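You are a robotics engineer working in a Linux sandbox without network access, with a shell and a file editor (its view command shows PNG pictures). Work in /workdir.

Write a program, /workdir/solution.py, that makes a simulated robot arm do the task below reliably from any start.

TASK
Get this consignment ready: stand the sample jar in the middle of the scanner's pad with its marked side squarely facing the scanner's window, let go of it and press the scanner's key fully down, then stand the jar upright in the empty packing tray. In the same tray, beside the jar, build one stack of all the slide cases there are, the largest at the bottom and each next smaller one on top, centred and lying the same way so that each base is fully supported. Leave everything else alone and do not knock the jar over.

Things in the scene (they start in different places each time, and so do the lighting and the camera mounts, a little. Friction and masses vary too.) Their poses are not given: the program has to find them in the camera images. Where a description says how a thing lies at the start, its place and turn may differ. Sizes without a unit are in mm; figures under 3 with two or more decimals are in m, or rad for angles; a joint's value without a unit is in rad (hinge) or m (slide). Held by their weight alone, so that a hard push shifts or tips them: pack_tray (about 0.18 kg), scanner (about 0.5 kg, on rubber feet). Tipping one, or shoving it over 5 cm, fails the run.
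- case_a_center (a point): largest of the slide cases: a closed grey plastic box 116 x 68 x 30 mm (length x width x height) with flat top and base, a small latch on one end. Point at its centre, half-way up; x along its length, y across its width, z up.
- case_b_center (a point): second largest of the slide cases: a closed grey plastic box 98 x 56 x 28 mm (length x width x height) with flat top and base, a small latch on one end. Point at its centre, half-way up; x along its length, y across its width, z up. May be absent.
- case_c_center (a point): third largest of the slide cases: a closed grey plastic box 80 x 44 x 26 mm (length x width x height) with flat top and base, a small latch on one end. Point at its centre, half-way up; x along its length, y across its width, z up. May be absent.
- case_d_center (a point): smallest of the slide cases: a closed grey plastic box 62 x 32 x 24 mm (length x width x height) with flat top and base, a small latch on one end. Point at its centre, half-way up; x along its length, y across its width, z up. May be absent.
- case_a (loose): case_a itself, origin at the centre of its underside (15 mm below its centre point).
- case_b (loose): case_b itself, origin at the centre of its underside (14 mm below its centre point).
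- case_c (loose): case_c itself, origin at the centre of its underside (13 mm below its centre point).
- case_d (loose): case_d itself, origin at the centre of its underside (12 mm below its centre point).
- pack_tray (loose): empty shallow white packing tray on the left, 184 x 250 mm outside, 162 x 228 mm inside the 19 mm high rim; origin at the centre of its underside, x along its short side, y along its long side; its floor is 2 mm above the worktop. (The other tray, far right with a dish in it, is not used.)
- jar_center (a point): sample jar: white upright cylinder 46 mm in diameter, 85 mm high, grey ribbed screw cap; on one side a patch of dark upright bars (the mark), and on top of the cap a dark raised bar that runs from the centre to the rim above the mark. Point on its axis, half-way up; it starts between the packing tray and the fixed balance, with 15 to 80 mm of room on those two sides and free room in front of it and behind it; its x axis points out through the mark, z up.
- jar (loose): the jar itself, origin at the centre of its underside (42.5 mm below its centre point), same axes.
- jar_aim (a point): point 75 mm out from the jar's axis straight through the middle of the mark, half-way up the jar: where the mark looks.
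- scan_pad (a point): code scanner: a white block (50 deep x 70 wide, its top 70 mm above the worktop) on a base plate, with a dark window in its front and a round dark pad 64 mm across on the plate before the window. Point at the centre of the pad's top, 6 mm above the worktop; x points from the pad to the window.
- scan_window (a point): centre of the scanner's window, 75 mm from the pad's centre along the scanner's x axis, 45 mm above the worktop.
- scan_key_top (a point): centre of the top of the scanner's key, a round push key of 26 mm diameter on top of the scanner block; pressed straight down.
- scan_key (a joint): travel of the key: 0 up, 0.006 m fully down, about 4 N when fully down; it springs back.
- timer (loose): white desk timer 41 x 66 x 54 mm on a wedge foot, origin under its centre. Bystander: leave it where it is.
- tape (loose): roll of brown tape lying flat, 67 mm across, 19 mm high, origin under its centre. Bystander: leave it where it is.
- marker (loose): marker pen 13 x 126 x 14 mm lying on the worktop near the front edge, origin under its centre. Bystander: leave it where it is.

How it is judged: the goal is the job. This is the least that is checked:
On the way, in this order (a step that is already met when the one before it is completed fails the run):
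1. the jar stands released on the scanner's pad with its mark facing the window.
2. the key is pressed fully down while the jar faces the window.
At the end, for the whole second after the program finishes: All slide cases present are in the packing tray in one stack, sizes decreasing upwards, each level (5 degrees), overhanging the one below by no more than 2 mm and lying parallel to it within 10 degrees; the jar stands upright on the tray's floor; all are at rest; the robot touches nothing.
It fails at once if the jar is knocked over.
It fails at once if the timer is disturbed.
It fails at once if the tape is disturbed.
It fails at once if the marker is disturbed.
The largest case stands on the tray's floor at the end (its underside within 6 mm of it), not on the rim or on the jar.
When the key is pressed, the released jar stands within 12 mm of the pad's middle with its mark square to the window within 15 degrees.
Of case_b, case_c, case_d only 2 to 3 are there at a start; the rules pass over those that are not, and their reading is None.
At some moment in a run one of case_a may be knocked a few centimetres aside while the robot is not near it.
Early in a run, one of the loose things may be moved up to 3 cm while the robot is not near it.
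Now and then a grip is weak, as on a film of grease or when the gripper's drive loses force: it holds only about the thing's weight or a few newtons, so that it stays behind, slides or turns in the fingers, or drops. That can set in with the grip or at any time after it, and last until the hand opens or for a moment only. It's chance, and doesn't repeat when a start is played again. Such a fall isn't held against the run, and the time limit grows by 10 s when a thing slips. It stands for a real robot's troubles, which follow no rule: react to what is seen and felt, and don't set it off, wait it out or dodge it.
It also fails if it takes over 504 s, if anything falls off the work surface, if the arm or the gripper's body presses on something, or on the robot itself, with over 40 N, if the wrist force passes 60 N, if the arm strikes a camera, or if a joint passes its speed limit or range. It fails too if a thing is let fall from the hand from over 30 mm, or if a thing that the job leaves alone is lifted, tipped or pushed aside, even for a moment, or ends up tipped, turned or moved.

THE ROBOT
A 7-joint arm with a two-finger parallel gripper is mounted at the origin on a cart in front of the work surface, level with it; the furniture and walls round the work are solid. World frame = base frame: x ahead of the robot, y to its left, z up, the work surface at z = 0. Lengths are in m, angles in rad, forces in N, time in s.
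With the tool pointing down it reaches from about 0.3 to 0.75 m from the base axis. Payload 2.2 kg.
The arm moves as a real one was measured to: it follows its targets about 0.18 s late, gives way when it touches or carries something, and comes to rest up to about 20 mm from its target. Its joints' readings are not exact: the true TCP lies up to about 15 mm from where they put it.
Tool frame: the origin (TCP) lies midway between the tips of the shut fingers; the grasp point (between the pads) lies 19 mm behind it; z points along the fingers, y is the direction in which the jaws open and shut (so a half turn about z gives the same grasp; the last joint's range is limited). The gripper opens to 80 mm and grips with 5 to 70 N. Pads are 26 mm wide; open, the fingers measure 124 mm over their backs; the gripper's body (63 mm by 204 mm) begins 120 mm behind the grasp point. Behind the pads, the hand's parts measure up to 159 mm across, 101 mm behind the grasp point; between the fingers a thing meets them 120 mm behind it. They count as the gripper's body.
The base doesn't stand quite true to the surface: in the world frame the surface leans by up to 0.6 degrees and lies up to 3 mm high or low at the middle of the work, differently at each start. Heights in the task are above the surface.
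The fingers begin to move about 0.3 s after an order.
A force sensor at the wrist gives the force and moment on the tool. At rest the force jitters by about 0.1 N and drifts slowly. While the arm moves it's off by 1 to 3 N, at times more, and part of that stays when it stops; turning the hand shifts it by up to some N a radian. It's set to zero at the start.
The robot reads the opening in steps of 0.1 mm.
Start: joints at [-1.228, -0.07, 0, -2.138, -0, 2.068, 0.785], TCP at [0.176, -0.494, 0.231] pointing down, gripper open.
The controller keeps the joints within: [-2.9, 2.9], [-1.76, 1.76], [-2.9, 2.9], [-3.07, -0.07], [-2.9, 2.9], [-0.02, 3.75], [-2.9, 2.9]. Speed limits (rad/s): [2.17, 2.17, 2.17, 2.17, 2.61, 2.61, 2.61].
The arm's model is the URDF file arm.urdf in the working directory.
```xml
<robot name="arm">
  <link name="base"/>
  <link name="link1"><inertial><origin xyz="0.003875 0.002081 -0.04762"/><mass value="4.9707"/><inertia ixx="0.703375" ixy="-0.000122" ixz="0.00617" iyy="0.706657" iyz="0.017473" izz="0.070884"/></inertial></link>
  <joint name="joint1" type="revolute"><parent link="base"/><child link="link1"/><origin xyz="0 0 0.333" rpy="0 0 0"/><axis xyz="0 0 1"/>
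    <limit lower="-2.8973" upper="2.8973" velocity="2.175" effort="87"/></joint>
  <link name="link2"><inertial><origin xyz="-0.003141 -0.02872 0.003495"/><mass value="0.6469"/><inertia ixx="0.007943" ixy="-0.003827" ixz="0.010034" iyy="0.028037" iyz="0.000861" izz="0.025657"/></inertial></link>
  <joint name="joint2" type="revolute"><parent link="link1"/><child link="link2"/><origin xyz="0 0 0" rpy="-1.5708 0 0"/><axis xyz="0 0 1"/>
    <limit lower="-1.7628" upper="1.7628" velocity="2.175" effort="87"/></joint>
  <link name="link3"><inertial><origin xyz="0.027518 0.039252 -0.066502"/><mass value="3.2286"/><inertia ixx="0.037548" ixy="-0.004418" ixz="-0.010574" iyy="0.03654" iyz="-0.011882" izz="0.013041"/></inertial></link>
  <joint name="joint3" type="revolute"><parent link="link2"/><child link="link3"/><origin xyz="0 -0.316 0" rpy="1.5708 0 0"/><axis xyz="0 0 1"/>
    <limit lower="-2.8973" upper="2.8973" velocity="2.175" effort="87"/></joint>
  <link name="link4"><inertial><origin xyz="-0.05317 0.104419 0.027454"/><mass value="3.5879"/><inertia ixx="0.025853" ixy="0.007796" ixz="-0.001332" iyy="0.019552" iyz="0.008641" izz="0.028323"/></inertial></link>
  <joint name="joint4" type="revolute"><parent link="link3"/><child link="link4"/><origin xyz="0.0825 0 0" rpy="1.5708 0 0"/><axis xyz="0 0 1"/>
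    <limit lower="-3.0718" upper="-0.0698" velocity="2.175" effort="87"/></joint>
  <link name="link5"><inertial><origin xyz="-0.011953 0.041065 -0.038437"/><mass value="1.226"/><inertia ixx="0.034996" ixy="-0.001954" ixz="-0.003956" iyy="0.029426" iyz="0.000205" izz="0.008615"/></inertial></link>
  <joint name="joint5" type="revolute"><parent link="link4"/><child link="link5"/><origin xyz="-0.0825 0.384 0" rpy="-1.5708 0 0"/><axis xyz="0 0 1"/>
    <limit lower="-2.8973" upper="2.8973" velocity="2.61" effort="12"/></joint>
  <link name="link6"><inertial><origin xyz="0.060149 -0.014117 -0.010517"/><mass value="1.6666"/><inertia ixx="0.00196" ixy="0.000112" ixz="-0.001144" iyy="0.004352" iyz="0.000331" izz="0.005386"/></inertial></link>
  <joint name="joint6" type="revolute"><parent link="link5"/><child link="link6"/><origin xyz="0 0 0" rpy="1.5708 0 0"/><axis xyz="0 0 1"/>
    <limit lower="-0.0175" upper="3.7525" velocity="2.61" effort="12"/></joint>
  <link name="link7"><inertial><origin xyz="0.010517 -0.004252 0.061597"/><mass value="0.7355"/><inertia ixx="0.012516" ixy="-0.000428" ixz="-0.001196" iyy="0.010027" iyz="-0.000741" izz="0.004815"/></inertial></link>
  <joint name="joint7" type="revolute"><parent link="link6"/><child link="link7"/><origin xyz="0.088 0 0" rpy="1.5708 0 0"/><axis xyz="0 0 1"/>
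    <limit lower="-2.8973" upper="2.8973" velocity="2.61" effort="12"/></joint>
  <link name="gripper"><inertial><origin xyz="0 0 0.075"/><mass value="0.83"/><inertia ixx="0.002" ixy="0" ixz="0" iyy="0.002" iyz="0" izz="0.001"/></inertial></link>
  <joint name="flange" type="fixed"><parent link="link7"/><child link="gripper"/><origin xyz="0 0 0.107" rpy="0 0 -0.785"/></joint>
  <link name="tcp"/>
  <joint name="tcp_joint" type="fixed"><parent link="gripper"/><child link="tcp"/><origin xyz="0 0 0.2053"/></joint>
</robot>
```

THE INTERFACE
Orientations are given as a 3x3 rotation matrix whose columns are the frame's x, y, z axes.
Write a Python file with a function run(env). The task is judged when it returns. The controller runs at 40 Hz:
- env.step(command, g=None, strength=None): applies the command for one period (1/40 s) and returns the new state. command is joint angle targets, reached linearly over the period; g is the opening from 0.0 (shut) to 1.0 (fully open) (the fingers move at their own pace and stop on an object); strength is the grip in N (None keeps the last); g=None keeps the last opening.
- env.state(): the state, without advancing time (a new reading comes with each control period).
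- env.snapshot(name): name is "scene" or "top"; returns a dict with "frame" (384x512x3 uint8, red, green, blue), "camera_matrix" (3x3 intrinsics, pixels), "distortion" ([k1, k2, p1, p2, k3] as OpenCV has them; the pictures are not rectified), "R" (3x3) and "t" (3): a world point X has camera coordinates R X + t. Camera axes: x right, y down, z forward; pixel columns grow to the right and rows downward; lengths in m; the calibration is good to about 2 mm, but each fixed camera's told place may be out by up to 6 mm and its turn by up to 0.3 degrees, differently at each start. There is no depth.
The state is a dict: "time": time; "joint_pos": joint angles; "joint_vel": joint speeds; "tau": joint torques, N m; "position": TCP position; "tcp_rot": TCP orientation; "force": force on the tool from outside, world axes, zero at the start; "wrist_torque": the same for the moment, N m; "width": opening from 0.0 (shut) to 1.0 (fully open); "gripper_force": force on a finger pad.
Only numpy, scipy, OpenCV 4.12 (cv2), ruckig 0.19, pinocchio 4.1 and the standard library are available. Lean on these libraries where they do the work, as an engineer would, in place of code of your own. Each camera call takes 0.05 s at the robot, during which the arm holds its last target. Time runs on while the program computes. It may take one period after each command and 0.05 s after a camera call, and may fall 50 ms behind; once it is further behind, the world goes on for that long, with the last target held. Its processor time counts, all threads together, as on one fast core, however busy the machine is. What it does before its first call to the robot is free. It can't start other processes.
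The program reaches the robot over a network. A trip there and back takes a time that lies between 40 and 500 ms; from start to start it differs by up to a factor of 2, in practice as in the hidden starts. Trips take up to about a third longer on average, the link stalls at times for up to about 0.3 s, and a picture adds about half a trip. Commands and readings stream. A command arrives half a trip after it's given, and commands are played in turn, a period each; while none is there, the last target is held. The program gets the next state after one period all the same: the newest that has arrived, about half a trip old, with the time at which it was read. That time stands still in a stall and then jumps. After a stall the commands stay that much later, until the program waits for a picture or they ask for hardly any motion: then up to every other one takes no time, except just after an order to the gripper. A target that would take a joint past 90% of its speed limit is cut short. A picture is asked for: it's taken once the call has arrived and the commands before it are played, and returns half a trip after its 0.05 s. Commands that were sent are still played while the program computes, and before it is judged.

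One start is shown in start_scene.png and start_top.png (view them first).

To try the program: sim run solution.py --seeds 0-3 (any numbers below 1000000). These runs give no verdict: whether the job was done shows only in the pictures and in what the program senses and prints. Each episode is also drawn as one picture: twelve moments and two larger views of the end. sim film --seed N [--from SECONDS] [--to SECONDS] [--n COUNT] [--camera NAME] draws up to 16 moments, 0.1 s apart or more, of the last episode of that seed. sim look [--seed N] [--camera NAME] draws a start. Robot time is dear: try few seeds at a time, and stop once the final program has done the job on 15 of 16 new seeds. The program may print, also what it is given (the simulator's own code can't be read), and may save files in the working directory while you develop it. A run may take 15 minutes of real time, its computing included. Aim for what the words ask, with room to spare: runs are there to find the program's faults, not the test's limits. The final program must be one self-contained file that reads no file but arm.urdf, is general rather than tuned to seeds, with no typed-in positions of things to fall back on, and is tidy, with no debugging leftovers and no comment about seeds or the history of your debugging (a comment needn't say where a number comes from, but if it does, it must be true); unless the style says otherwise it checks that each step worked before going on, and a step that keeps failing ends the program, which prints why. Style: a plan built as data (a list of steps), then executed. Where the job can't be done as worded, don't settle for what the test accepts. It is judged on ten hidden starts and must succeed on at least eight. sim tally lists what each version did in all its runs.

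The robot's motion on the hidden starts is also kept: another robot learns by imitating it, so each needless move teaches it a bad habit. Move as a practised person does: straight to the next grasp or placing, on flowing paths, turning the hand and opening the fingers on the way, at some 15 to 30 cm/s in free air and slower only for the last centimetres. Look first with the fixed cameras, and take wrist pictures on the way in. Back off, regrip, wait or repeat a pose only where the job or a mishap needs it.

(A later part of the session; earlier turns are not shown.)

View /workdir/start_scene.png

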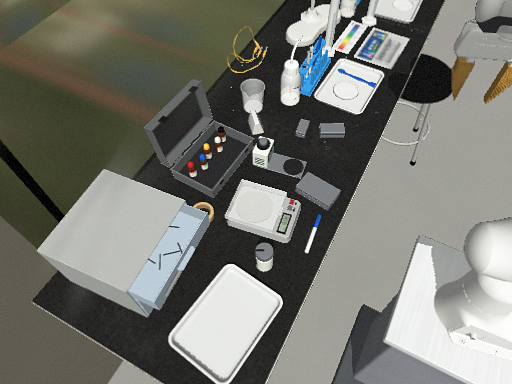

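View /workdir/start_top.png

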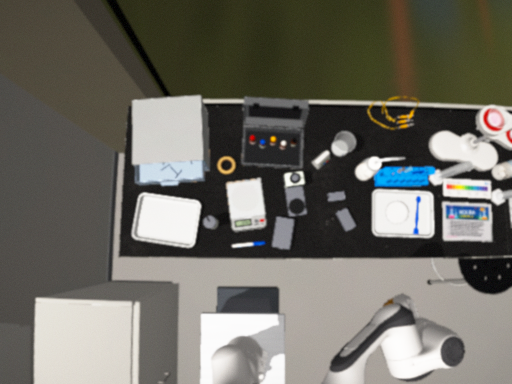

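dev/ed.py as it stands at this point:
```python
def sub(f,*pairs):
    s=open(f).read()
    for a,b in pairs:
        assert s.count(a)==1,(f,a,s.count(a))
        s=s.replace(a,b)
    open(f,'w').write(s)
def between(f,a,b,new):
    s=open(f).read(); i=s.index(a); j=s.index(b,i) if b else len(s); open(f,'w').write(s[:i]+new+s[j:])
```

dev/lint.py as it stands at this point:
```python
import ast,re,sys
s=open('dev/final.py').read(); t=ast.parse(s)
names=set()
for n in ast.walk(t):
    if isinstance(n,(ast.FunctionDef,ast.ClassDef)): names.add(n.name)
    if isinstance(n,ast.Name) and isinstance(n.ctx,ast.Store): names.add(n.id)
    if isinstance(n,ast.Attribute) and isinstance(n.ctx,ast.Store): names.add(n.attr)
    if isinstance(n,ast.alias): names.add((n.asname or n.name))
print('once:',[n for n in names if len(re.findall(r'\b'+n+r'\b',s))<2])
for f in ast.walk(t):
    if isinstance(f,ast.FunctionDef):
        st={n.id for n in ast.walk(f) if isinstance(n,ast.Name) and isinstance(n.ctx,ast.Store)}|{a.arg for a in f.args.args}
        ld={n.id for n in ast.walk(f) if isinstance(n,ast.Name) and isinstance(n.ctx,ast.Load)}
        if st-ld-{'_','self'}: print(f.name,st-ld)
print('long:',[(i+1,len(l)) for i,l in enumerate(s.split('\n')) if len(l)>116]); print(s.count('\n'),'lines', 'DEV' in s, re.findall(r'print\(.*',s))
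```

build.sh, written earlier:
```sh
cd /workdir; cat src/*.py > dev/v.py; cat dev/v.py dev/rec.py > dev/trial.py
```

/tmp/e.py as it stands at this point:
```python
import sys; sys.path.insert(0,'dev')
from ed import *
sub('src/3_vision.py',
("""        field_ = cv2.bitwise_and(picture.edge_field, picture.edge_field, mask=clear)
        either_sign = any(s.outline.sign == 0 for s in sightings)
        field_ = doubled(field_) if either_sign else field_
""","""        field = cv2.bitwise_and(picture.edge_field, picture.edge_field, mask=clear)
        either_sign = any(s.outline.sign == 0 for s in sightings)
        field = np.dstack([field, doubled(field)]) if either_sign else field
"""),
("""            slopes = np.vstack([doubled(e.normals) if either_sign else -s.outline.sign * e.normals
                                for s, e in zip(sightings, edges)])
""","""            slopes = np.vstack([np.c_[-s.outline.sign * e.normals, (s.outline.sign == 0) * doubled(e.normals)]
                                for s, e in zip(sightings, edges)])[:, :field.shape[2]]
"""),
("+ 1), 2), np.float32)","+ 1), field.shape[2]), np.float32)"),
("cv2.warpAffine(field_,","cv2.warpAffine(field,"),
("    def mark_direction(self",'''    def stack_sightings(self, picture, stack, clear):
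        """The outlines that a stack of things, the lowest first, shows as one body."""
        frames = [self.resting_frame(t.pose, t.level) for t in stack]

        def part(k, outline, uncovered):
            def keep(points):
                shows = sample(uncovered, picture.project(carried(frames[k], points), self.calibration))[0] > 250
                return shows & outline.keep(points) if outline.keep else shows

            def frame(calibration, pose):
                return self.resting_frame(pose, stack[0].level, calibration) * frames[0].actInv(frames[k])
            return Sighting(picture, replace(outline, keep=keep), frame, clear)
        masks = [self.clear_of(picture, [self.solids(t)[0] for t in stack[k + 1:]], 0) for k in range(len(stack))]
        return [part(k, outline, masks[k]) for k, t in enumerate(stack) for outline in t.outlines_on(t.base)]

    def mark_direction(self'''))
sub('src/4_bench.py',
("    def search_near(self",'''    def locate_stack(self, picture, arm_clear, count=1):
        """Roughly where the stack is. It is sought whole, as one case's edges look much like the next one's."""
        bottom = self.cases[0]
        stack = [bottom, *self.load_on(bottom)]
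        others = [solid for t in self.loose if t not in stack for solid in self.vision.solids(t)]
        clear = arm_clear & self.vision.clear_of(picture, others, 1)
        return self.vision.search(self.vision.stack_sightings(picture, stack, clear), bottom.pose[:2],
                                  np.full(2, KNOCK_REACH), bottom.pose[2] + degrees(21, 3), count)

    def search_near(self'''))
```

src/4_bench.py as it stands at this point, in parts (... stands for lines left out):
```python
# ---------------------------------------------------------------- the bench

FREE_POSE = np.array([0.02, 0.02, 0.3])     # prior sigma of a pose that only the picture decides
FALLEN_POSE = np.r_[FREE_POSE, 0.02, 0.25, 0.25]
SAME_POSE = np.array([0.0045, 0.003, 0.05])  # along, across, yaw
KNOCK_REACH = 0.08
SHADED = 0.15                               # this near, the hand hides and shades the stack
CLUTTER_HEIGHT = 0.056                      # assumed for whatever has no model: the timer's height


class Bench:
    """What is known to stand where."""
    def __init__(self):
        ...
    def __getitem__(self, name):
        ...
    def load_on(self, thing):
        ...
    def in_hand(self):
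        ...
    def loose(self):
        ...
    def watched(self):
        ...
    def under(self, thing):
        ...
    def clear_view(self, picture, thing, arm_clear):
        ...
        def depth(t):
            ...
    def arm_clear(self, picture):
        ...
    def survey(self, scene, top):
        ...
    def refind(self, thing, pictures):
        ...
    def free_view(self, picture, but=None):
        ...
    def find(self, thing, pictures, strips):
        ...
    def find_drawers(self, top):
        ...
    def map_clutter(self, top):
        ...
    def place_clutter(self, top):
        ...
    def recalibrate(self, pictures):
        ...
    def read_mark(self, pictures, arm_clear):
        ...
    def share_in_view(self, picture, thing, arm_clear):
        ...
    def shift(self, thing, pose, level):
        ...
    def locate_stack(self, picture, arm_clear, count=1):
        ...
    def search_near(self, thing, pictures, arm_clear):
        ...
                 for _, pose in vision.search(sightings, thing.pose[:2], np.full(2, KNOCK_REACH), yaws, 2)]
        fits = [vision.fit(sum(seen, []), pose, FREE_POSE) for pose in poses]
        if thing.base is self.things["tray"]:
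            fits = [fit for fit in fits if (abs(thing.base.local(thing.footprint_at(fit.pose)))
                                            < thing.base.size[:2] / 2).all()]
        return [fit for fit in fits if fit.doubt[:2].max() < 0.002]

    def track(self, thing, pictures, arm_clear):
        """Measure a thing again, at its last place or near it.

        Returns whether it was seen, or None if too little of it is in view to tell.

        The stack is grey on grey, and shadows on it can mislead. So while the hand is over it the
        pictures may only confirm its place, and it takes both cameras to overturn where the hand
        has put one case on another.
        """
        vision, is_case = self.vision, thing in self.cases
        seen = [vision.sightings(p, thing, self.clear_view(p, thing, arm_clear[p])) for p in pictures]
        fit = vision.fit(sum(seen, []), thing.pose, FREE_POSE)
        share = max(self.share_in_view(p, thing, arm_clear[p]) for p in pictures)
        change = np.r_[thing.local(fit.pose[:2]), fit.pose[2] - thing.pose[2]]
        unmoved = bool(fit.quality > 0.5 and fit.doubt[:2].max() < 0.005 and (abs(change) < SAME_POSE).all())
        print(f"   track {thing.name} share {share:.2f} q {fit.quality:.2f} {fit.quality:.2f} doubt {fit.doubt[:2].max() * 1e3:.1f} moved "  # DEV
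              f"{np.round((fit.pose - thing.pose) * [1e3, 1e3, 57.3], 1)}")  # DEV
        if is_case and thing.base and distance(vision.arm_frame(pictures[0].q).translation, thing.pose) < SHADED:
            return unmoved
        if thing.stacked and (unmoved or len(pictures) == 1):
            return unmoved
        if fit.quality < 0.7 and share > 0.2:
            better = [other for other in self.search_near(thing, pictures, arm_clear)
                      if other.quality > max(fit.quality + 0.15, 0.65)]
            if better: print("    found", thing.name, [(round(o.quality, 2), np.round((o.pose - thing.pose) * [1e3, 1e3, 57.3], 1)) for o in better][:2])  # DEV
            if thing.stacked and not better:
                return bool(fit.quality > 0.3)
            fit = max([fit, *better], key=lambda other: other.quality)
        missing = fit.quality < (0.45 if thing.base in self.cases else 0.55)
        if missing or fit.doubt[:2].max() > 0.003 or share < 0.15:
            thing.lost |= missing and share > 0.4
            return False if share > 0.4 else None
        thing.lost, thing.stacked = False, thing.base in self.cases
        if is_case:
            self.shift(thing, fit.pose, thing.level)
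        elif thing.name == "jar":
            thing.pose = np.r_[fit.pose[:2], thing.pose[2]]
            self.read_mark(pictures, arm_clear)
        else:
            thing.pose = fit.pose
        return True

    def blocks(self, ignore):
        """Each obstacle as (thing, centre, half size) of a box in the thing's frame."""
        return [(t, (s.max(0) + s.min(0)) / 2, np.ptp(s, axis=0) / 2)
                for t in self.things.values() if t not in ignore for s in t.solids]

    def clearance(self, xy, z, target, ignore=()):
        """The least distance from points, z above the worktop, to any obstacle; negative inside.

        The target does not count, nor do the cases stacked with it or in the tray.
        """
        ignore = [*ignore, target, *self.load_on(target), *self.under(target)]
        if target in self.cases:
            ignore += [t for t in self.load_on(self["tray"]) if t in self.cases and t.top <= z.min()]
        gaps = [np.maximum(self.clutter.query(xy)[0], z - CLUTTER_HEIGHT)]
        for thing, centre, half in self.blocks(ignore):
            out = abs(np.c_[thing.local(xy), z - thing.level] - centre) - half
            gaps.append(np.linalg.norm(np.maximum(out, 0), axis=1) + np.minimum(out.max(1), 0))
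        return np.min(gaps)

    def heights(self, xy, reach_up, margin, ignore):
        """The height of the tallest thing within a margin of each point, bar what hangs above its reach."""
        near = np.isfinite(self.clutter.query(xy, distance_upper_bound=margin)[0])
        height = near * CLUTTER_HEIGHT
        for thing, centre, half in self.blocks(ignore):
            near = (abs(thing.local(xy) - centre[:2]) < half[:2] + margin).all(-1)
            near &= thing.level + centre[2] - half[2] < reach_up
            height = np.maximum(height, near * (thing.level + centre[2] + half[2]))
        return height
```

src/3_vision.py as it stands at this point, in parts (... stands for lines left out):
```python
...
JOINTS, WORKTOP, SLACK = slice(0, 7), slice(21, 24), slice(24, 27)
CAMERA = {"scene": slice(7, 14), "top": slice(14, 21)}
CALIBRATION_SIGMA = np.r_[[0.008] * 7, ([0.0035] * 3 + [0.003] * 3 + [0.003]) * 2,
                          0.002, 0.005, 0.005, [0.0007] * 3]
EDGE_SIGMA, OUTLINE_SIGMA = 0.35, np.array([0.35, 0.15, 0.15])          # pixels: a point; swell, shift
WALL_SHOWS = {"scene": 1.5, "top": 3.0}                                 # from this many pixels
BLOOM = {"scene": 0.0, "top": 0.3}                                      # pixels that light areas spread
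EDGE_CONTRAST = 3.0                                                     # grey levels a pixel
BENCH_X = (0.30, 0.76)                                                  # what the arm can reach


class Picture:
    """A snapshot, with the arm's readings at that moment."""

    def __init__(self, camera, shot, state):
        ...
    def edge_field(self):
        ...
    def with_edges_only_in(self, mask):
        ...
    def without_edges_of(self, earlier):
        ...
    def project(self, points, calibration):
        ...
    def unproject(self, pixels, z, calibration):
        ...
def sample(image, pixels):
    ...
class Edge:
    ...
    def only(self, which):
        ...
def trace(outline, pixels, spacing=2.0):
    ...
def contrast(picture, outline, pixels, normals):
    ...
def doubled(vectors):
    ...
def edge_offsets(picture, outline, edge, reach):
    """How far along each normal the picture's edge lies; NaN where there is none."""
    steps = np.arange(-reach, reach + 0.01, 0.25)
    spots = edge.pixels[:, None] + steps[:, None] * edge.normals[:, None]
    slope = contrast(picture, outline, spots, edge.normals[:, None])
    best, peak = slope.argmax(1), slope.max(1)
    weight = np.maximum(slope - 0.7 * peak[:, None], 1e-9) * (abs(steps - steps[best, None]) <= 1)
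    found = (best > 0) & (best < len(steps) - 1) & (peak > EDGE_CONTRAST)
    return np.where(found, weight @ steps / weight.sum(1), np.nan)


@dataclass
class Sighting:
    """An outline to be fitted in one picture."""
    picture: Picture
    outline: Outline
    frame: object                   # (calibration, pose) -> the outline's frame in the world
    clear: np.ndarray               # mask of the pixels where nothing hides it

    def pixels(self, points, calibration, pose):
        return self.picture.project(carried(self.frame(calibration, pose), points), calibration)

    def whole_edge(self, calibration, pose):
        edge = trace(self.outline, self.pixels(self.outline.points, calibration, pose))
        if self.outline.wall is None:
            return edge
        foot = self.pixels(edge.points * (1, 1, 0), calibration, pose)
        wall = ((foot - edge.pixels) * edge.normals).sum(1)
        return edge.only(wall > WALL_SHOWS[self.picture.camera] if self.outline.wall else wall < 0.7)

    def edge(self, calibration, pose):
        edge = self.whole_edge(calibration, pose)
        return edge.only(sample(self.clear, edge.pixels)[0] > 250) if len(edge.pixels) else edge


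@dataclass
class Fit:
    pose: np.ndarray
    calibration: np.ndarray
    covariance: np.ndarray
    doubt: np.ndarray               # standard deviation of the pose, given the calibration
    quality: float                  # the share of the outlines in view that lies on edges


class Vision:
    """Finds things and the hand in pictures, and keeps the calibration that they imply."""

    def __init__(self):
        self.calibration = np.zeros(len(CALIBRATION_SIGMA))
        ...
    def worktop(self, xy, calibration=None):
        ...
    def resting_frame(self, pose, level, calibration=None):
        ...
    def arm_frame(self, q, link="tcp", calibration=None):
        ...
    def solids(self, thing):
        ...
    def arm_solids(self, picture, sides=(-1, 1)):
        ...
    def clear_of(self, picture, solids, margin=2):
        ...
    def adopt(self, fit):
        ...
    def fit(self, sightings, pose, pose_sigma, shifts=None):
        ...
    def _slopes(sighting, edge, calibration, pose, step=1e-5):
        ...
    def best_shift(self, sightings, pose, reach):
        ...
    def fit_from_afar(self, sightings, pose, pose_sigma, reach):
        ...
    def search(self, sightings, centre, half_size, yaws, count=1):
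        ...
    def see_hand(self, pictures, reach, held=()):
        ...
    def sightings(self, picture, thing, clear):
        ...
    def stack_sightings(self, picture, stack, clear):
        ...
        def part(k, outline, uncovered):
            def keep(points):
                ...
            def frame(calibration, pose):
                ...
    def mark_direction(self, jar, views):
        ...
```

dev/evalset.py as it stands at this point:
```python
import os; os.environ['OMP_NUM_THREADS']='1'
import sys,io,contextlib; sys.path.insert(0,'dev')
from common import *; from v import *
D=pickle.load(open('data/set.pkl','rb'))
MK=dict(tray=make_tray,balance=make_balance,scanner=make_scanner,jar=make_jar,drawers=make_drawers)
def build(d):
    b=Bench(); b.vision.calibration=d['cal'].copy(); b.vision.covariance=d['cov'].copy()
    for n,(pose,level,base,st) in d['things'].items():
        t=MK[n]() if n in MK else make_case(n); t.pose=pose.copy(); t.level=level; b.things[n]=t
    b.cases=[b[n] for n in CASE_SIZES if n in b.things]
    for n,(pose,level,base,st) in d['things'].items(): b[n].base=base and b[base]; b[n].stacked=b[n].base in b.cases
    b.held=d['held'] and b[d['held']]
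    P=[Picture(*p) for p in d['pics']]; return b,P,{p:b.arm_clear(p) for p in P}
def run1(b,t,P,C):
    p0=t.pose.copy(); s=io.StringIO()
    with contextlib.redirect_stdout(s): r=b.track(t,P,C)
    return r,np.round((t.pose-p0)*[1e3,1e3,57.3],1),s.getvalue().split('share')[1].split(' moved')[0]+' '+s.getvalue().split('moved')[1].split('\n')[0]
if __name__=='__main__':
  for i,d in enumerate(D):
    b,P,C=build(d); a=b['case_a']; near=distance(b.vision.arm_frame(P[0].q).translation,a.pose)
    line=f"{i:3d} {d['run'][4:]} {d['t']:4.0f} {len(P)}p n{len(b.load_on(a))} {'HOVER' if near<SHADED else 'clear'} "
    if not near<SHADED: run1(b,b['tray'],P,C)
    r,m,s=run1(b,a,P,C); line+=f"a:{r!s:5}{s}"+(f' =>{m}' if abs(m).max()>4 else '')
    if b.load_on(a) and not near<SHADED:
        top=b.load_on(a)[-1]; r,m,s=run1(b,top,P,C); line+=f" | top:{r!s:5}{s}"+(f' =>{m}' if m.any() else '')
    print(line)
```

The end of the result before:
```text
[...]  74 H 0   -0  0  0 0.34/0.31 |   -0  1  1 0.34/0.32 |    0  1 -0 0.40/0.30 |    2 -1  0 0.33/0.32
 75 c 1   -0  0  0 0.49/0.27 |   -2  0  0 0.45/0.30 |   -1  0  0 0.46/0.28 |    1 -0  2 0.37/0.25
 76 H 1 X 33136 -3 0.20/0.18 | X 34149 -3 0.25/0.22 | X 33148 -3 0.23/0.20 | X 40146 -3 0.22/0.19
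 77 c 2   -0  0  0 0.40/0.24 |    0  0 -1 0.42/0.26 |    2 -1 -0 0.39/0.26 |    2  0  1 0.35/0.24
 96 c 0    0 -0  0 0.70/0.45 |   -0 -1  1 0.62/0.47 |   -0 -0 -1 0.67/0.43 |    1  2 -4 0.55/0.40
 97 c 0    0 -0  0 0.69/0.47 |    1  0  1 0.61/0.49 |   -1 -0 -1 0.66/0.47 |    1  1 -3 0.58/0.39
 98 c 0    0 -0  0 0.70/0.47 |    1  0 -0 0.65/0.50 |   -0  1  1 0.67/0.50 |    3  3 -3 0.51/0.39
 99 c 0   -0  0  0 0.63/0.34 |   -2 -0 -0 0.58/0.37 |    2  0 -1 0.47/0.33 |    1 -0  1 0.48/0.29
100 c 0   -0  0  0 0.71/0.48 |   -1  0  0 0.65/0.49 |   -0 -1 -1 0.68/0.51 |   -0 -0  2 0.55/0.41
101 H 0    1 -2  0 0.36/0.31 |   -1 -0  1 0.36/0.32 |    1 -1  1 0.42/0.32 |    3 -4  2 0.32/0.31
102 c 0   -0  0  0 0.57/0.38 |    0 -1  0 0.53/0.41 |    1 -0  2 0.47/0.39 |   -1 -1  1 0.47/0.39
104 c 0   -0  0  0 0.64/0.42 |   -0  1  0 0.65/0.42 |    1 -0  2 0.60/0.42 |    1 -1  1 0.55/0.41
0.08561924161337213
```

```bash
cd /workdir; cat > /tmp/e.py <<'EOF'
import sys; sys.path.insert(0,'dev')
from ed import *
between('src/4_bench.py','    def locate_stack(self','    def blocks(self','''    def track(self, thing, pictures, arm_clear):
        """Measure a thing again, at its last place or near it.

        Returns whether it was seen, or None if too little of it is in view to tell.

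        The stack is grey on grey, and shadows on it can mislead. So while the hand is over it the
        pictures may only confirm its place, and it takes both cameras to overturn where the hand
        has put one case on another.
        """
        in_stack = thing in self.cases and thing.base is not None
        if in_stack and distance(self.vision.arm_frame(pictures[0].q).translation, thing.pose) < SHADED:
            return self.measure(thing, pictures, arm_clear).confirms(thing)
        if in_stack and thing.base not in self.cases:
            last = thing.pose
            self.locate_stack(pictures, arm_clear)
            seen = self.accept(thing, self.measure(thing, pictures, arm_clear), pictures, arm_clear)
            if not seen:
                self.shift(thing, last, thing.level)
            return seen
        fit = self.measure(thing, pictures, arm_clear)
        if thing.stacked and (fit.confirms(thing) or len(pictures) == 1):
            return fit.confirms(thing)
        if fit.quality < 0.7:
            better = [other for other in self.search_near(thing, pictures, arm_clear)
                      if other.doubt[:2].max() < 0.002 and other.quality > max(fit.quality + 0.15, 0.65)]
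            if better: print("    found", thing.name, [(round(o.quality, 2), np.round((o.pose - thing.pose) * [1e3, 1e3, 57.3], 1)) for o in better][:2])  # DEV
            if thing.stacked and not better:
                return bool(fit.quality > 0.3)
            fit = max([fit, *better], key=lambda other: other.quality)
        return self.accept(thing, fit, pictures, arm_clear)

    def measure(self, thing, pictures, arm_clear):
        seen = [self.vision.sightings(p, thing, self.clear_view(p, thing, arm_clear[p])) for p in pictures]
        fit = self.vision.fit(sum(seen, []), thing.pose, FREE_POSE)  # DEV
        print(f"   track {thing.name} share {max(self.share_in_view(p, thing, arm_clear[p]) for p in pictures):.2f} q {fit.quality:.2f} {fit.quality:.2f} doubt {fit.doubt[:2].max() * 1e3:.1f} moved "  # DEV
              f"{np.round((fit.pose - thing.pose) * [1e3, 1e3, 57.3], 1)}")  # DEV
        return fit  # DEV
        return self.vision.fit(sum(seen, []), thing.pose, FREE_POSE)

    def accept(self, thing, fit, pictures, arm_clear):
        """Take a good fit as the thing's place. What should be in plain view and is not there is lost."""
        share = max(self.share_in_view(p, thing, arm_clear[p]) for p in pictures)
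        missing = fit.quality < (0.45 if thing.base in self.cases else 0.55)
        if missing or fit.doubt[:2].max() > 0.003 or share < 0.15:
            thing.lost |= missing and share > 0.4
            return False if share > 0.4 else None
        thing.lost, thing.stacked = False, thing.base in self.cases
        if thing in self.cases:
            self.shift(thing, fit.pose, thing.level)
        elif thing.name == "jar":
            thing.pose = np.r_[fit.pose[:2], thing.pose[2]]
            self.read_mark(pictures, arm_clear)
        else:
            thing.pose = fit.pose
        return True

    def locate_stack(self, pictures, arm_clear):
        """Move the stack to about where it shows. It is sought whole, as its cases' edges look alike."""
        vision, bottom, tray = self.vision, self.cases[0], self["tray"]
        scene = next(p for p in pictures if p.camera == "scene")
        stack = [bottom, *self.load_on(bottom)]
        others = [solid for t in self.loose if t not in stack for solid in vision.solids(t)]
        clear = arm_clear[scene] & vision.clear_of(scene, others, 1)
        for _ in range(3):                  # the outlines change a little with the place
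            matches = vision.search(vision.stack_sightings(scene, stack, clear), bottom.pose[:2],
                                    np.full(2, KNOCK_REACH), bottom.pose[2] + degrees(16, 4), 3)
            pose = next((pose for _, pose in matches
                         if (abs(tray.local(bottom.footprint_at(pose))) < tray.size[:2] / 2).all()), bottom.pose)
            if distance(pose, bottom.pose) < 0.003 and abs(pose[2] - bottom.pose[2]) < 0.01:
                break
            print("    stack at", np.round((pose - bottom.pose) * [1e3, 1e3, 57.3], 1), round(matches[0][0], 2))  # DEV
            self.shift(bottom, pose, bottom.level)

    def search_near(self, thing, pictures, arm_clear):
        """The fits within a knock's distance, on edges that the cases below do not explain."""
        vision, seen = self.vision, []
        if max(self.share_in_view(p, thing, arm_clear[p]) for p in pictures) < 0.2:
            return []
        for p in pictures:
            clear = self.clear_view(p, thing, arm_clear[p])
            if thing.base in self.cases:
                outside = vision.clear_of(p, [vision.solids(t)[0] for t in self.under(thing)], 1)
                lid = 255 - vision.clear_of(p, [vision.solids(thing.base)[0][1::2]], 0)
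                p = p.with_edges_only_in(outside | cv2.erode(lid, np.ones((3, 3))))
            sightings = vision.sightings(p, thing, clear)
            if thing.base is None:          # it may now overhang the light floor, or touch something white
                sightings = [replace(s, outline=replace(s.outline, sign=0)) for s in sightings]
            seen.append(sightings)
        yaws = thing.pose[2] + (thing.turns if thing in self.cases else thing.turns / 3)
        poses = [pose for sightings in seen
                 for _, pose in vision.search(sightings, thing.pose[:2], np.full(2, KNOCK_REACH), yaws, 2)]
        return [vision.fit(sum(seen, []), pose, FREE_POSE) for pose in poses]

''')
sub('src/4_bench.py',("SAME_POSE = np.array([0.0045, 0.003, 0.05])  # along, across, yaw\n",""))
sub('src/3_vision.py',
("""that lies on edges

""",'''that lies on edges

    def confirms(self, thing):
        """Whether it shows the thing where that was known to be."""
        change = np.r_[thing.local(self.pose[:2]), self.pose[2] - thing.pose[2]]
        return bool(self.quality > 0.5 and self.doubt[:2].max() < 0.005 and (abs(change) < SAME_POSE).all())

'''),
("BENCH_X = (0.30, 0.76) ","SAME_POSE = np.array([0.0045, 0.003, 0.05])                             # along, across, yaw\nBENCH_X = (0.30, 0.76) "))
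EOF
python3 /tmp/e.py; sh build.sh; sed -i "s/s.getvalue().split('share')\[1\]/s.getvalue().split(' share')[1]/" dev/evalset.py; python3 - <<'EOF' | grep -v "'hover'.* n "
import sys; sys.path.insert(0,'dev'); exec(open('dev/evalknock.py').read())
EOF
```

```text
64 ('clear1', 0.008, 'no') n 1 [ 4.4 -6.7  0. ] [ 4.4 -6.7  0. ]  0.71 q 0.90 0.90 doubt 3.0  [-1.2  1.2  0.8]
64 ('clear1', 0.014, 'no') n 1 [-14.   -0.9   1.1] [-14.   -0.9   1.1]  0.69 q 0.80 0.80 doubt 3.0  [-0.9  0.9 -0.2]
64 ('clear1', 0.022, 'no') n 1 [-19.2 -10.8   0.9] [-19.2 -10.8   0.9]  0.69 q 0.94 0.94 doubt 3.0  [-1.8  1.2  0. ]
64 ('clear1', 0.032, 'WRONG') n 1 [27.8 15.9  0.1] [30.  17.4  0.8]  0.69 q 0.76 0.76 doubt 1.1  [5.8 0.6 0.8]
64 ('clear1', 0.045, 'no') n 1 [19.8 40.4  1.9] [19.8 40.4  1.9]  0.65 q 0.80 0.80 doubt 3.0  [ 0.9  1.1 -1. ]
64 ('clear1', 0.062, 'no') n 1 [ 28.2  55.2 -11.1] [ 28.2  55.2 -11.1]  0.70 q 0.81 0.81 doubt 3.0  [0.2 1.6 0.1]
71 ('clear1', 0.014, 'no') n 3 [ 4.7 13.2  0.9] [ 4.7 13.2  0.9]  0.65 q 0.90 0.90 doubt 3.0  [-1.5  0.3 -0.9]
('clear1', 0.008, 'no') 1
('clear1', 0.008, 'right') 42
('clear1', 0.014, 'no') 2
('clear1', 0.014, 'right') 41
('clear1', 0.022, 'no') 1
('clear1', 0.022, 'right') 42
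('clear1', 0.032, 'WRONG') 1
('clear1', 0.032, 'right') 42
('clear1', 0.045, 'no') 1
('clear1', 0.045, 'right') 42
('clear1', 0.062, 'no') 1
('clear1', 0.062, 'right') 42
('clear2', 0.008, 'right') 15
('clear2', 0.014, 'right') 15
('clear2', 0.022, 'right') 15
('clear2', 0.032, 'right') 15
('clear2', 0.045, 'right') 15
('clear2', 0.062, 'right') 15
('hover', 0.008, 'WRONG') 5
('hover', 0.008, 'no') 94
('hover', 0.014, 'WRONG') 13
('hover', 0.014, 'no') 86
('hover', 0.022, 'WRONG') 9
('hover', 0.022, 'no') 90
('hover', 0.032, 'WRONG') 7
('hover', 0.032, 'no') 92
('hover', 0.045, 'WRONG') 1
('hover', 0.045, 'no') 98
('hover', 0.062, 'no') 99
```

```bash
cd /workdir; sed -i 's/if missing or fit.doubt\[:2\].max() > 0.003 or share/if missing or fit.doubt[:2].max() > 0.004 or share/' src/4_bench.py; sh build.sh; python3 dev/evalset.py | awk '$1<78 || $1>95' | grep -e False -e None -e '=>' | cut -c1-190; cat > dev/evaltop.py <<'EOF'
import sys; sys.path.insert(0,'dev')
from evalset import *
from collections import Counter
rng=np.random.default_rng(0); cnt=Counter()
for i,d in enumerate(D):
    if len(d['pics'])<2 or 78<=i<=95: continue
    b,P,C=build(d); a=b['case_a']
    if not b.load_on(a) or distance(b.vision.arm_frame(P[0].q).translation,a.pose)<SHADED: continue
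    run1(b,b['tray'],P,C); run1(b,a,P,C); top=b.load_on(a)[-1]; true=top.pose.copy(); P.sort(key=lambda p:p.camera)
    for mag in (0.006,0.010,0.016,0.025):
      for rep in range(4):
        ang=rng.uniform(0,6.283); top.pose=true+np.r_[mag*np.cos(ang),mag*np.sin(ang),0]; top.stacked=True; top.lost=False
        r,m,s=run1(b,top,P[:1],C)
        if not r: r,m,s=run1(b,top,P,C)
        err=(top.pose-true)*[1e3,1e3,57.3]
        cnt[mag,'right' if abs(err).max()<4.5 else 'unseen' if not r else 'kept' if not m.any() else 'WRONG']+=1
for k in sorted(cnt): print(k,cnt[k])
EOF
python3 dev/evaltop.py
```

```text
  2 49176_2263   53 1p n1 clear a:True  0.96 q 0.87 0.87 doubt 0.7  [ 2.1 -1.4  1.4] =>[ 19.6 -11.9   1.4] | top:True  1.00 q 0.89 0.89 doubt 0.7  [-2.   1.6 -0.6]
 23 49540_2698   59 1p n1 HOVER a:False 0.44 q 1.00 1.00 doubt 1.2  [ 0.1 -3.  -0.2]
 24 49540_2698   65 1p n2 clear a:True  0.71 q 0.89 0.89 doubt 1.0  [-1.  -2.8 -0.2] | top:False 1.00 q 0.88 0.88 doubt 0.7  [2.9 3.4 0.7]
 26 49540_2698   76 1p n3 clear a:True  0.71 q 0.89 0.89 doubt 1.0  [-0.9 -2.8 -0.2] | top:False 1.00 q 0.89 0.89 doubt 0.7  [3.8 3.6 0. ]
 27 49540_2698  999 2p n3 clear a:True  0.71 q 0.88 0.88 doubt 0.9  [-0.8 -2.9 -0.3] | top:True  1.00 q 0.75 0.75 doubt 0.7  [3.5 3.7 0. ] =>[3.5 3.7 0. ]
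 32 48874_2293   42 1p n0 clear a:True  1.00 q 0.97 0.97 doubt 0.7  [-0.1  0.2  0.1] =>[-40.   -4.7  -3.9]
 35 48874_2293   54 2p n1 clear a:True  0.87 q 0.97 0.97 doubt 0.6  [-0.7  0.5 -0. ] | top:True  1.00 q 0.48 0.48 doubt 0.6  [ 1.7 -2.  -0.5] =>[ 2.8 -1.7 -0.3]
 52 51826_2395   71 1p n2 clear a:True  0.69 q 0.92 0.92 doubt 0.8  [ 1.1 -0.7  0.1] | top:False 1.00 q 0.45 0.45 doubt 0.7  [ 1.6 -2.1  0.1]
 60 49549_2446   74 1p n2 clear a:True  0.70 q 0.98 0.98 doubt 0.7  [ 1.4  1.1 -0.3] | top:False 1.00 q 0.86 0.86 doubt 0.8  [-4.5  0.2  1.7]
 64 50907_2802   53 1p n1 clear a:True  0.71 q 0.95 0.95 doubt 3.0  [-1.1  1.1  0.9] =>[24.  17.6  0.9] | top:True  1.00 q 0.74 0.74 doubt 0.8  [-0.  -2.1  0. ]
 77 48070_4721   63 1p n2 clear a:True  0.70 q 0.83 0.83 doubt 1.0  [-0.4 -1.4  0.4] =>[ 7.4 -0.   0.4] | top:True  1.00 q 0.73 0.73 doubt 0.7  [ 0.6  0.8 -0.2]
104 50326_3101   44 1p n0 clear a:True  1.00 q 0.86 0.86 doubt 0.7  [ 2.2 -1.   1.1] =>[-25.5 -34.1   1.1]
(0.006, 'kept') 24
(0.006, 'right') 19
(0.006, 'unseen') 1
(0.01, 'kept') 24
(0.01, 'right') 19
(0.01, 'unseen') 1
(0.016, 'WRONG') 1
(0.016, 'kept') 16
(0.016, 'right') 22
(0.016, 'unseen') 5
(0.025, 'kept') 16
(0.025, 'right') 20
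(0.025, 'unseen') 8
```

```bash
cd /workdir; python3 - <<'EOF'
import sys; sys.path.insert(0,'dev')
from ed import *
sub('src/4_bench.py',("""            better = [other for other in self.search_near(thing, pictures, arm_clear)
                      if other.doubt[:2].max() < 0.002 and other.quality > max(fit.quality + 0.15, 0.65)]
""","""            convincing = max(fit.quality + 0.15, 0.55 if thing.base in self.cases else 0.65)
            better = [other for other in self.search_near(thing, pictures, arm_clear)
                      if other.doubt[:2].max() < 0.002 and other.quality > convincing]
"""))
s=open('dev/evaltop.py').read().replace("        cnt[mag","        if abs(err).max()>4.5 and mag in (0.01,0.025) and rep<2: print(i,mag,r,s)\n        cnt[mag").replace("(0.006,0.010","(0,0.006,0.010")
open('dev/evaltop.py','w').write(s)
EOF
sh build.sh; python3 dev/evaltop.py
```

```text
5 0.01 True  1.00 q 0.72 0.72 doubt 0.7  [-5.1  4.9  0.7]
5 0.01 True  1.00 q 0.56 0.56 doubt 0.6  [0.8 4.2 0.1]
5 0.025 True  1.00 q 0.24 0.24 doubt 0.8  [ 5.3 -3.   0.6]
11 0.01 True  1.00 q 0.68 0.68 doubt 0.6  [ 4.9  7.4 -0.4]
11 0.01 True  1.00 q 0.44 0.44 doubt 0.7  [ 3.9  6.1 -0.6]
11 0.025 True  1.00 q 0.57 0.57 doubt 1.1  [ 0.4 -1.   0.1]
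11 0.025 False  1.00 q 0.23 0.23 doubt 1.2  [ 3.1  2.  -7.5]
19 0.025 True  1.00 q 0.53 0.53 doubt 2.7  [-0.2  1.8  0.5]
27 0.01 True  1.00 q 0.88 0.88 doubt 0.7  [-4.1 -2.5  0.1]
46 0.01 True  1.00 q 0.57 0.57 doubt 0.7  [-1.4  2.  -0.6]
46 0.01 True  1.00 q 0.63 0.63 doubt 0.8  [ 2.5  0.1 -0.2]
53 0.01 True  1.00 q 0.52 0.52 doubt 0.7  [-4.3  3.   0.3]
53 0.025 True  1.00 q 0.55 0.55 doubt 0.8  [-4.3 -2.4 -0.1]
61 0.01 True  1.00 q 0.77 0.77 doubt 0.8  [-1.   1.8  0.4]
61 0.025 True  1.00 q 0.56 0.56 doubt 0.8  [ 2.1 -0.2  0.4]
72 0.01 True  1.00 q 0.59 0.59 doubt 0.8  [ 5.5 -0.3 -0.2]
72 0.01 True  1.00 q 0.48 0.48 doubt 0.6  [0.2 9.1 0.2]
72 0.025 False  1.00 q 0.13 0.13 doubt 1.5  [-4.9 -5.  -1.1]
72 0.025 True  1.00 q 0.59 0.59 doubt 0.7  [-5.2 -1.6 -2. ]
(0, 'right') 44
(0.006, 'kept') 22
(0.006, 'right') 22
(0.01, 'WRONG') 2
(0.01, 'kept') 18
(0.01, 'right') 24
(0.016, 'WRONG') 2
(0.016, 'kept') 20
(0.016, 'right') 21
(0.016, 'unseen') 1
(0.025, 'WRONG') 1
(0.025, 'kept') 11
(0.025, 'right') 27
(0.025, 'unseen') 5
```

```bash
cd /workdir; python3 dev/lint.py | head -7; sim run dev/trial.py --seeds 205-206 > logs/r6.txt; grep -v -e '   mark' -e cand -e 'track jar' -e 'track tray' logs/r6.txt | awk '/put the case_b/{p=1} /^seed/{p=0;print} /peaks/{print} p' | cut -c1-130; sim film --seed 207 --from 36 --to 50 --n 12
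```

```text
once: ['__getitem__', 'min_acceleration', 'max_velocity', 'target_position', 'max_jerk', 'max_acceleration', 'minimum_duration']
stands_well {'job'}
stands_well {'job'}
done {'job'}
perform {'still_due'}
long: []
1706 lines False ['print(self):', 'print(f"{job.arm.state[\'time\']:5.1f} s  {step}")', 'print(f"         {failure}")', 'print(f"{job.arm.state[\'time\']:5.1f} s  done")', 'print(f"stopped: {failure}")']
seed 205: ran (77.53 s, 1.45 s of it while the program computed)
  peaks (forces smoothed over 0.04 s; joint_speed as a share of its limit): {'wrist_N': 12.12, 'joint_speed': 0.63}
     36.4 s  put the case_b on the case_a
      look ['scene'] t=40.7 corr [-0.1  0.1 -0.9  0.2 -0. ] err [ 0.7  0.9  0.   0.8 -0.3] load 0.00
       track case_b share 0.73 q 0.94 0.94 doubt 0.6 moved [ 0.2  0.2 -0. ]
       track case_d share 1.00 q 1.00 1.00 doubt 0.6 moved [-0.  -0.5 -0.3]
        stack at [ 3.5 -1.   0. ] 0.6
       track case_a share 1.00 q 0.88 0.88 doubt 0.7 moved [ 0.1  0.8 -0.1]
      pick case_b shift 0.000 h 0.019000000000000003 open 0.068 room 11
      gripped case_b t=42.3 w 53.3 F 40.0 err [ 0.5  0.5  0.3  1.  -0.5] fz 0.2
      look ['scene'] t=46.3 corr [-0.2 -0.2  0.1  0.1  0.1] err [-0.8 -1.3 -2.1 -0.6  3.8] load 1.07
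       track case_a share 0.71 q 0.83 0.83 doubt 1.0 moved [-0.1 -0.2 -0. ]
      set case_b t=48.3 err [ 0.  -1.  -1.2 -0.7  1.1] ref -1.0 fz 1.2 room 34
     48.8 s  put the case_c on the case_b
      look ['scene'] t=52.6 corr [ 0.4  0.2  0.1  0.7 -0.2] err [-0.5  1.2 -0.3  0.6  1.5] load 0.00
       track case_c share 0.91 q 0.98 0.98 doubt 0.6 moved [ 0.1 -0.3  0.1]
       track case_d share 0.87 q 1.00 1.00 doubt 0.6 moved [-0.  -0.1  0.2]
        stack at [21.6 17.5  0. ] 0.48
       track case_a share 0.66 q 0.82 0.82 doubt 0.9 moved [-1.6  0.9  0.9]
       track case_b share 1.00 q 0.84 0.84 doubt 0.7 moved [-0.5 -2.5  0. ]
      pick case_c shift 0.000 h 0.008 open 0.064 room 12
      gripped case_c t=54.5 w 41.6 F 40.0 err [-0.2  0.9  0.  -0.9  1.3] fz -0.3
      look ['scene'] t=58.4 corr [ 0.  -0.6  0.4  0.1 -0.2] err [-0.9 -1.2 -0.9  2.2  4. ] load 0.98
       track case_a share 0.46 q 0.85 0.85 doubt 1.2 moved [ 0.  -0.3  0.1]
      set case_c t=60.1 err [-0.1 -1.3 -0.8  2.1  1.2] ref -1.0 fz 6.0 room 26
     60.6 s  put the case_d on the case_c
      look ['scene'] t=64.7 corr [-0.5  0.4 -0.2 -0.7  0.2] err [-0.7  0.4  0.  -2.7  3. ] load 0.00
       track case_d share 0.85 q 0.98 0.98 doubt 0.6 moved [-0.1  0.2 -0.5]
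       track case_a share 0.71 q 0.84 0.84 doubt 0.9 moved [0.1 0.  0. ]
       track case_c share 1.00 q 0.89 0.89 doubt 0.7 moved [-0.3  0.  -0.1]
      pick case_d shift 0.000 h 0.008 open 0.052 room 84
      gripped case_d t=66.5 w 29.7 F 40.1 err [-0.3 -0.1  0.2 -1.1  0.9] fz 0.3
      look ['scene'] t=70.2 corr [ 0.1  0.2 -0.3  0.   0. ] err [-0.3 -1.2 -1.  -0.5  2. ] load 0.90
       track case_a share 0.57 q 0.83 0.83 doubt 1.1 moved [-0.1 -0.3 -0. ]
      set case_d t=72.0 err [-0.2 -1.2 -1.2 -0.7  1.3] ref -1.0 fz 7.8 room 43
     72.5 s  withdraw and check the tray
      look ['scene'] t=74.9 corr [ 1.3 -0.2  0.1 -0.8 -0.8] err [-0.2  0.3  0.   0.3  0.1] load 0.00
       track case_a share 0.71 q 0.81 0.81 doubt 1.1 moved [-0.  -0.1 -0. ]
       track case_d share 1.00 q 0.82 0.82 doubt 0.8 moved [ 1.   0.4 -0.1]
      final case_b [ 0.1 -1. ] 0.0
      final case_c [ 0.  -1.3] -0.1
      final case_d [-0.1 -1.2] 0.0
     74.9 s  done
    GRIPS 6
    LOG run_50907_2626.pkl
seed 206: ran (75.45 s, 1.49 s of it while the program computed)
  peaks (forces smoothed over 0.04 s; joint_speed as a share of its limit): {'wrist_N': 11.49, 'joint_speed': 0.36}
     35.2 s  put the case_b on the case_a
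      look ['scene'] t=39.4 corr [ 0.2  0.3  0.3 -1.3 -0.1] err [ 0.8  0.9  0.2  0.9 -0. ] load 0.00
       track case_b share 0.77 q 0.94 0.94 doubt 0.6 moved [0.1 0.8 0.1]
       track case_c share 1.00 q 0.95 0.95 doubt 0.5 moved [0.6 0.5 1.1]
       track case_a share 1.00 q 0.97 0.97 doubt 0.7 moved [ 1.   0.7 -0.1]
      pick case_b shift 0.000 h 0.008 open 0.076 room 14
      gripped case_b t=41.1 w 53.5 F 40.0 err [ 0.5  0.3  0.4  0.4 -0.6] fz -0.2
      look ['scene'] t=44.9 corr [-0.4 -0.1 -0.4  0.3 -0. ] err [-0.9 -1.3 -1.6 -0.9  4.1] load 1.51
       track case_a share 0.70 q 0.84 0.84 doubt 0.9 moved [ 0.3 -0.5  0. ]
      set case_b t=46.9 err [-0.2 -1.2 -1.4 -0.6  2.1] ref -1.0 fz 2.0 room 29
     47.4 s  put the case_c on the case_b
      look ['scene'] t=51.1 corr [-0.1 -0.  -0.1 -0.8 -0.3] err [0.8 0.7 0.9 0.9 0.4] load 0.00
       track case_c share 0.61 q 0.94 0.94 doubt 0.6 moved [-0.1  0.2 -0.6]
       track case_a share 0.70 q 0.74 0.74 doubt 1.0 moved [ 0.3 -0.8  0.1]
       track case_b share 1.00 q 0.79 0.79 doubt 0.7 moved [ 0.3  1.4 -0.2]
      pick case_c shift 0.000 h 0.008 open 0.064 room 82
      gripped case_c t=52.9 w 41.5 F 40.6 err [ 0.8  0.1  1.   2.9 -1. ] fz 0.9
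      look ['scene'] t=56.5 corr [-0.2  0.1  0.1  0.2  0. ] err [-0.6 -1.4 -1.6 -0.7  3.4] load 1.21
       track case_a share 0.41 q 0.79 0.79 doubt 1.2 moved [ 0.2 -0.2  0.1]
      set case_c t=58.2 err [ 0.1 -0.9 -0.4 -0.9  0.5] ref -1.0 fz 0.7 room 46
     58.8 s  put the case_d on the case_c
      look ['scene'] t=62.6 corr [ 0.2  0.1 -0.2  0.   0. ] err [ 0.4  0.9  0.   0.8 -0.4] load 0.00
       track case_d share 0.62 q 0.97 0.97 doubt 0.8 moved [ 0.1 -0.8 -0.5]
        stack at [5.6 0.2 0. ] 0.41
       track case_a share 0.71 q 0.73 0.73 doubt 0.8 moved [0.1 0.5 0.3]
       track case_c share 1.00 q 0.75 0.75 doubt 0.7 moved [ 1.8 -0.2 -0. ]
      pick case_d shift 0.000 h 0.008 open 0.052 room 35
      gripped case_d t=64.5 w 29.5 F 39.9 err [ 0.4  0.4  0.1  3.3 -0.4] fz -0.4
      look ['scene'] t=68.2 corr [0.  0.1 0.1 0.1 0.1] err [-0.3 -1.2 -0.6 -0.8  1.8] load 0.60
       track case_a share 0.49 q 0.79 0.79 doubt 1.1 moved [ 0.8 -0.1  0.5]
      set case_d t=69.9 err [-0.6 -1.3 -1.7 -0.9  2.3] ref -1.0 fz 4.8 room 62
     70.5 s  withdraw and check the tray
      look ['scene'] t=72.7 corr [ 0.5 -0.1 -0.  -0.7 -0.3] err [-0.5  0.3  0.5  0.6 -0.6] load 0.00
       track case_a share 0.70 q 0.76 0.76 doubt 1.1 moved [ 1.5 -1.7 -0. ]
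       track case_d share 1.00 q 0.61 0.61 doubt 0.7 moved [ 1.1  2.2 -0. ]
      final case_b [-0.2 -1.2] 0.0
      final case_c [ 0.1 -0.9] 0.1
      final case_d [-0.6 -1.3] 0.1
     72.7 s  done
    GRIPS 6
    LOG run_48070_2584.pkl
seed 205 drawn, picture: /workdir/pics/film_108_205.png
seed 206 drawn, picture: /workdir/pics/film_108_206.png
picture: /workdir/pics/part_11_207.png
```

View /workdir/pics/part_11_207.png

View /workdir/pics/part_8_203.png

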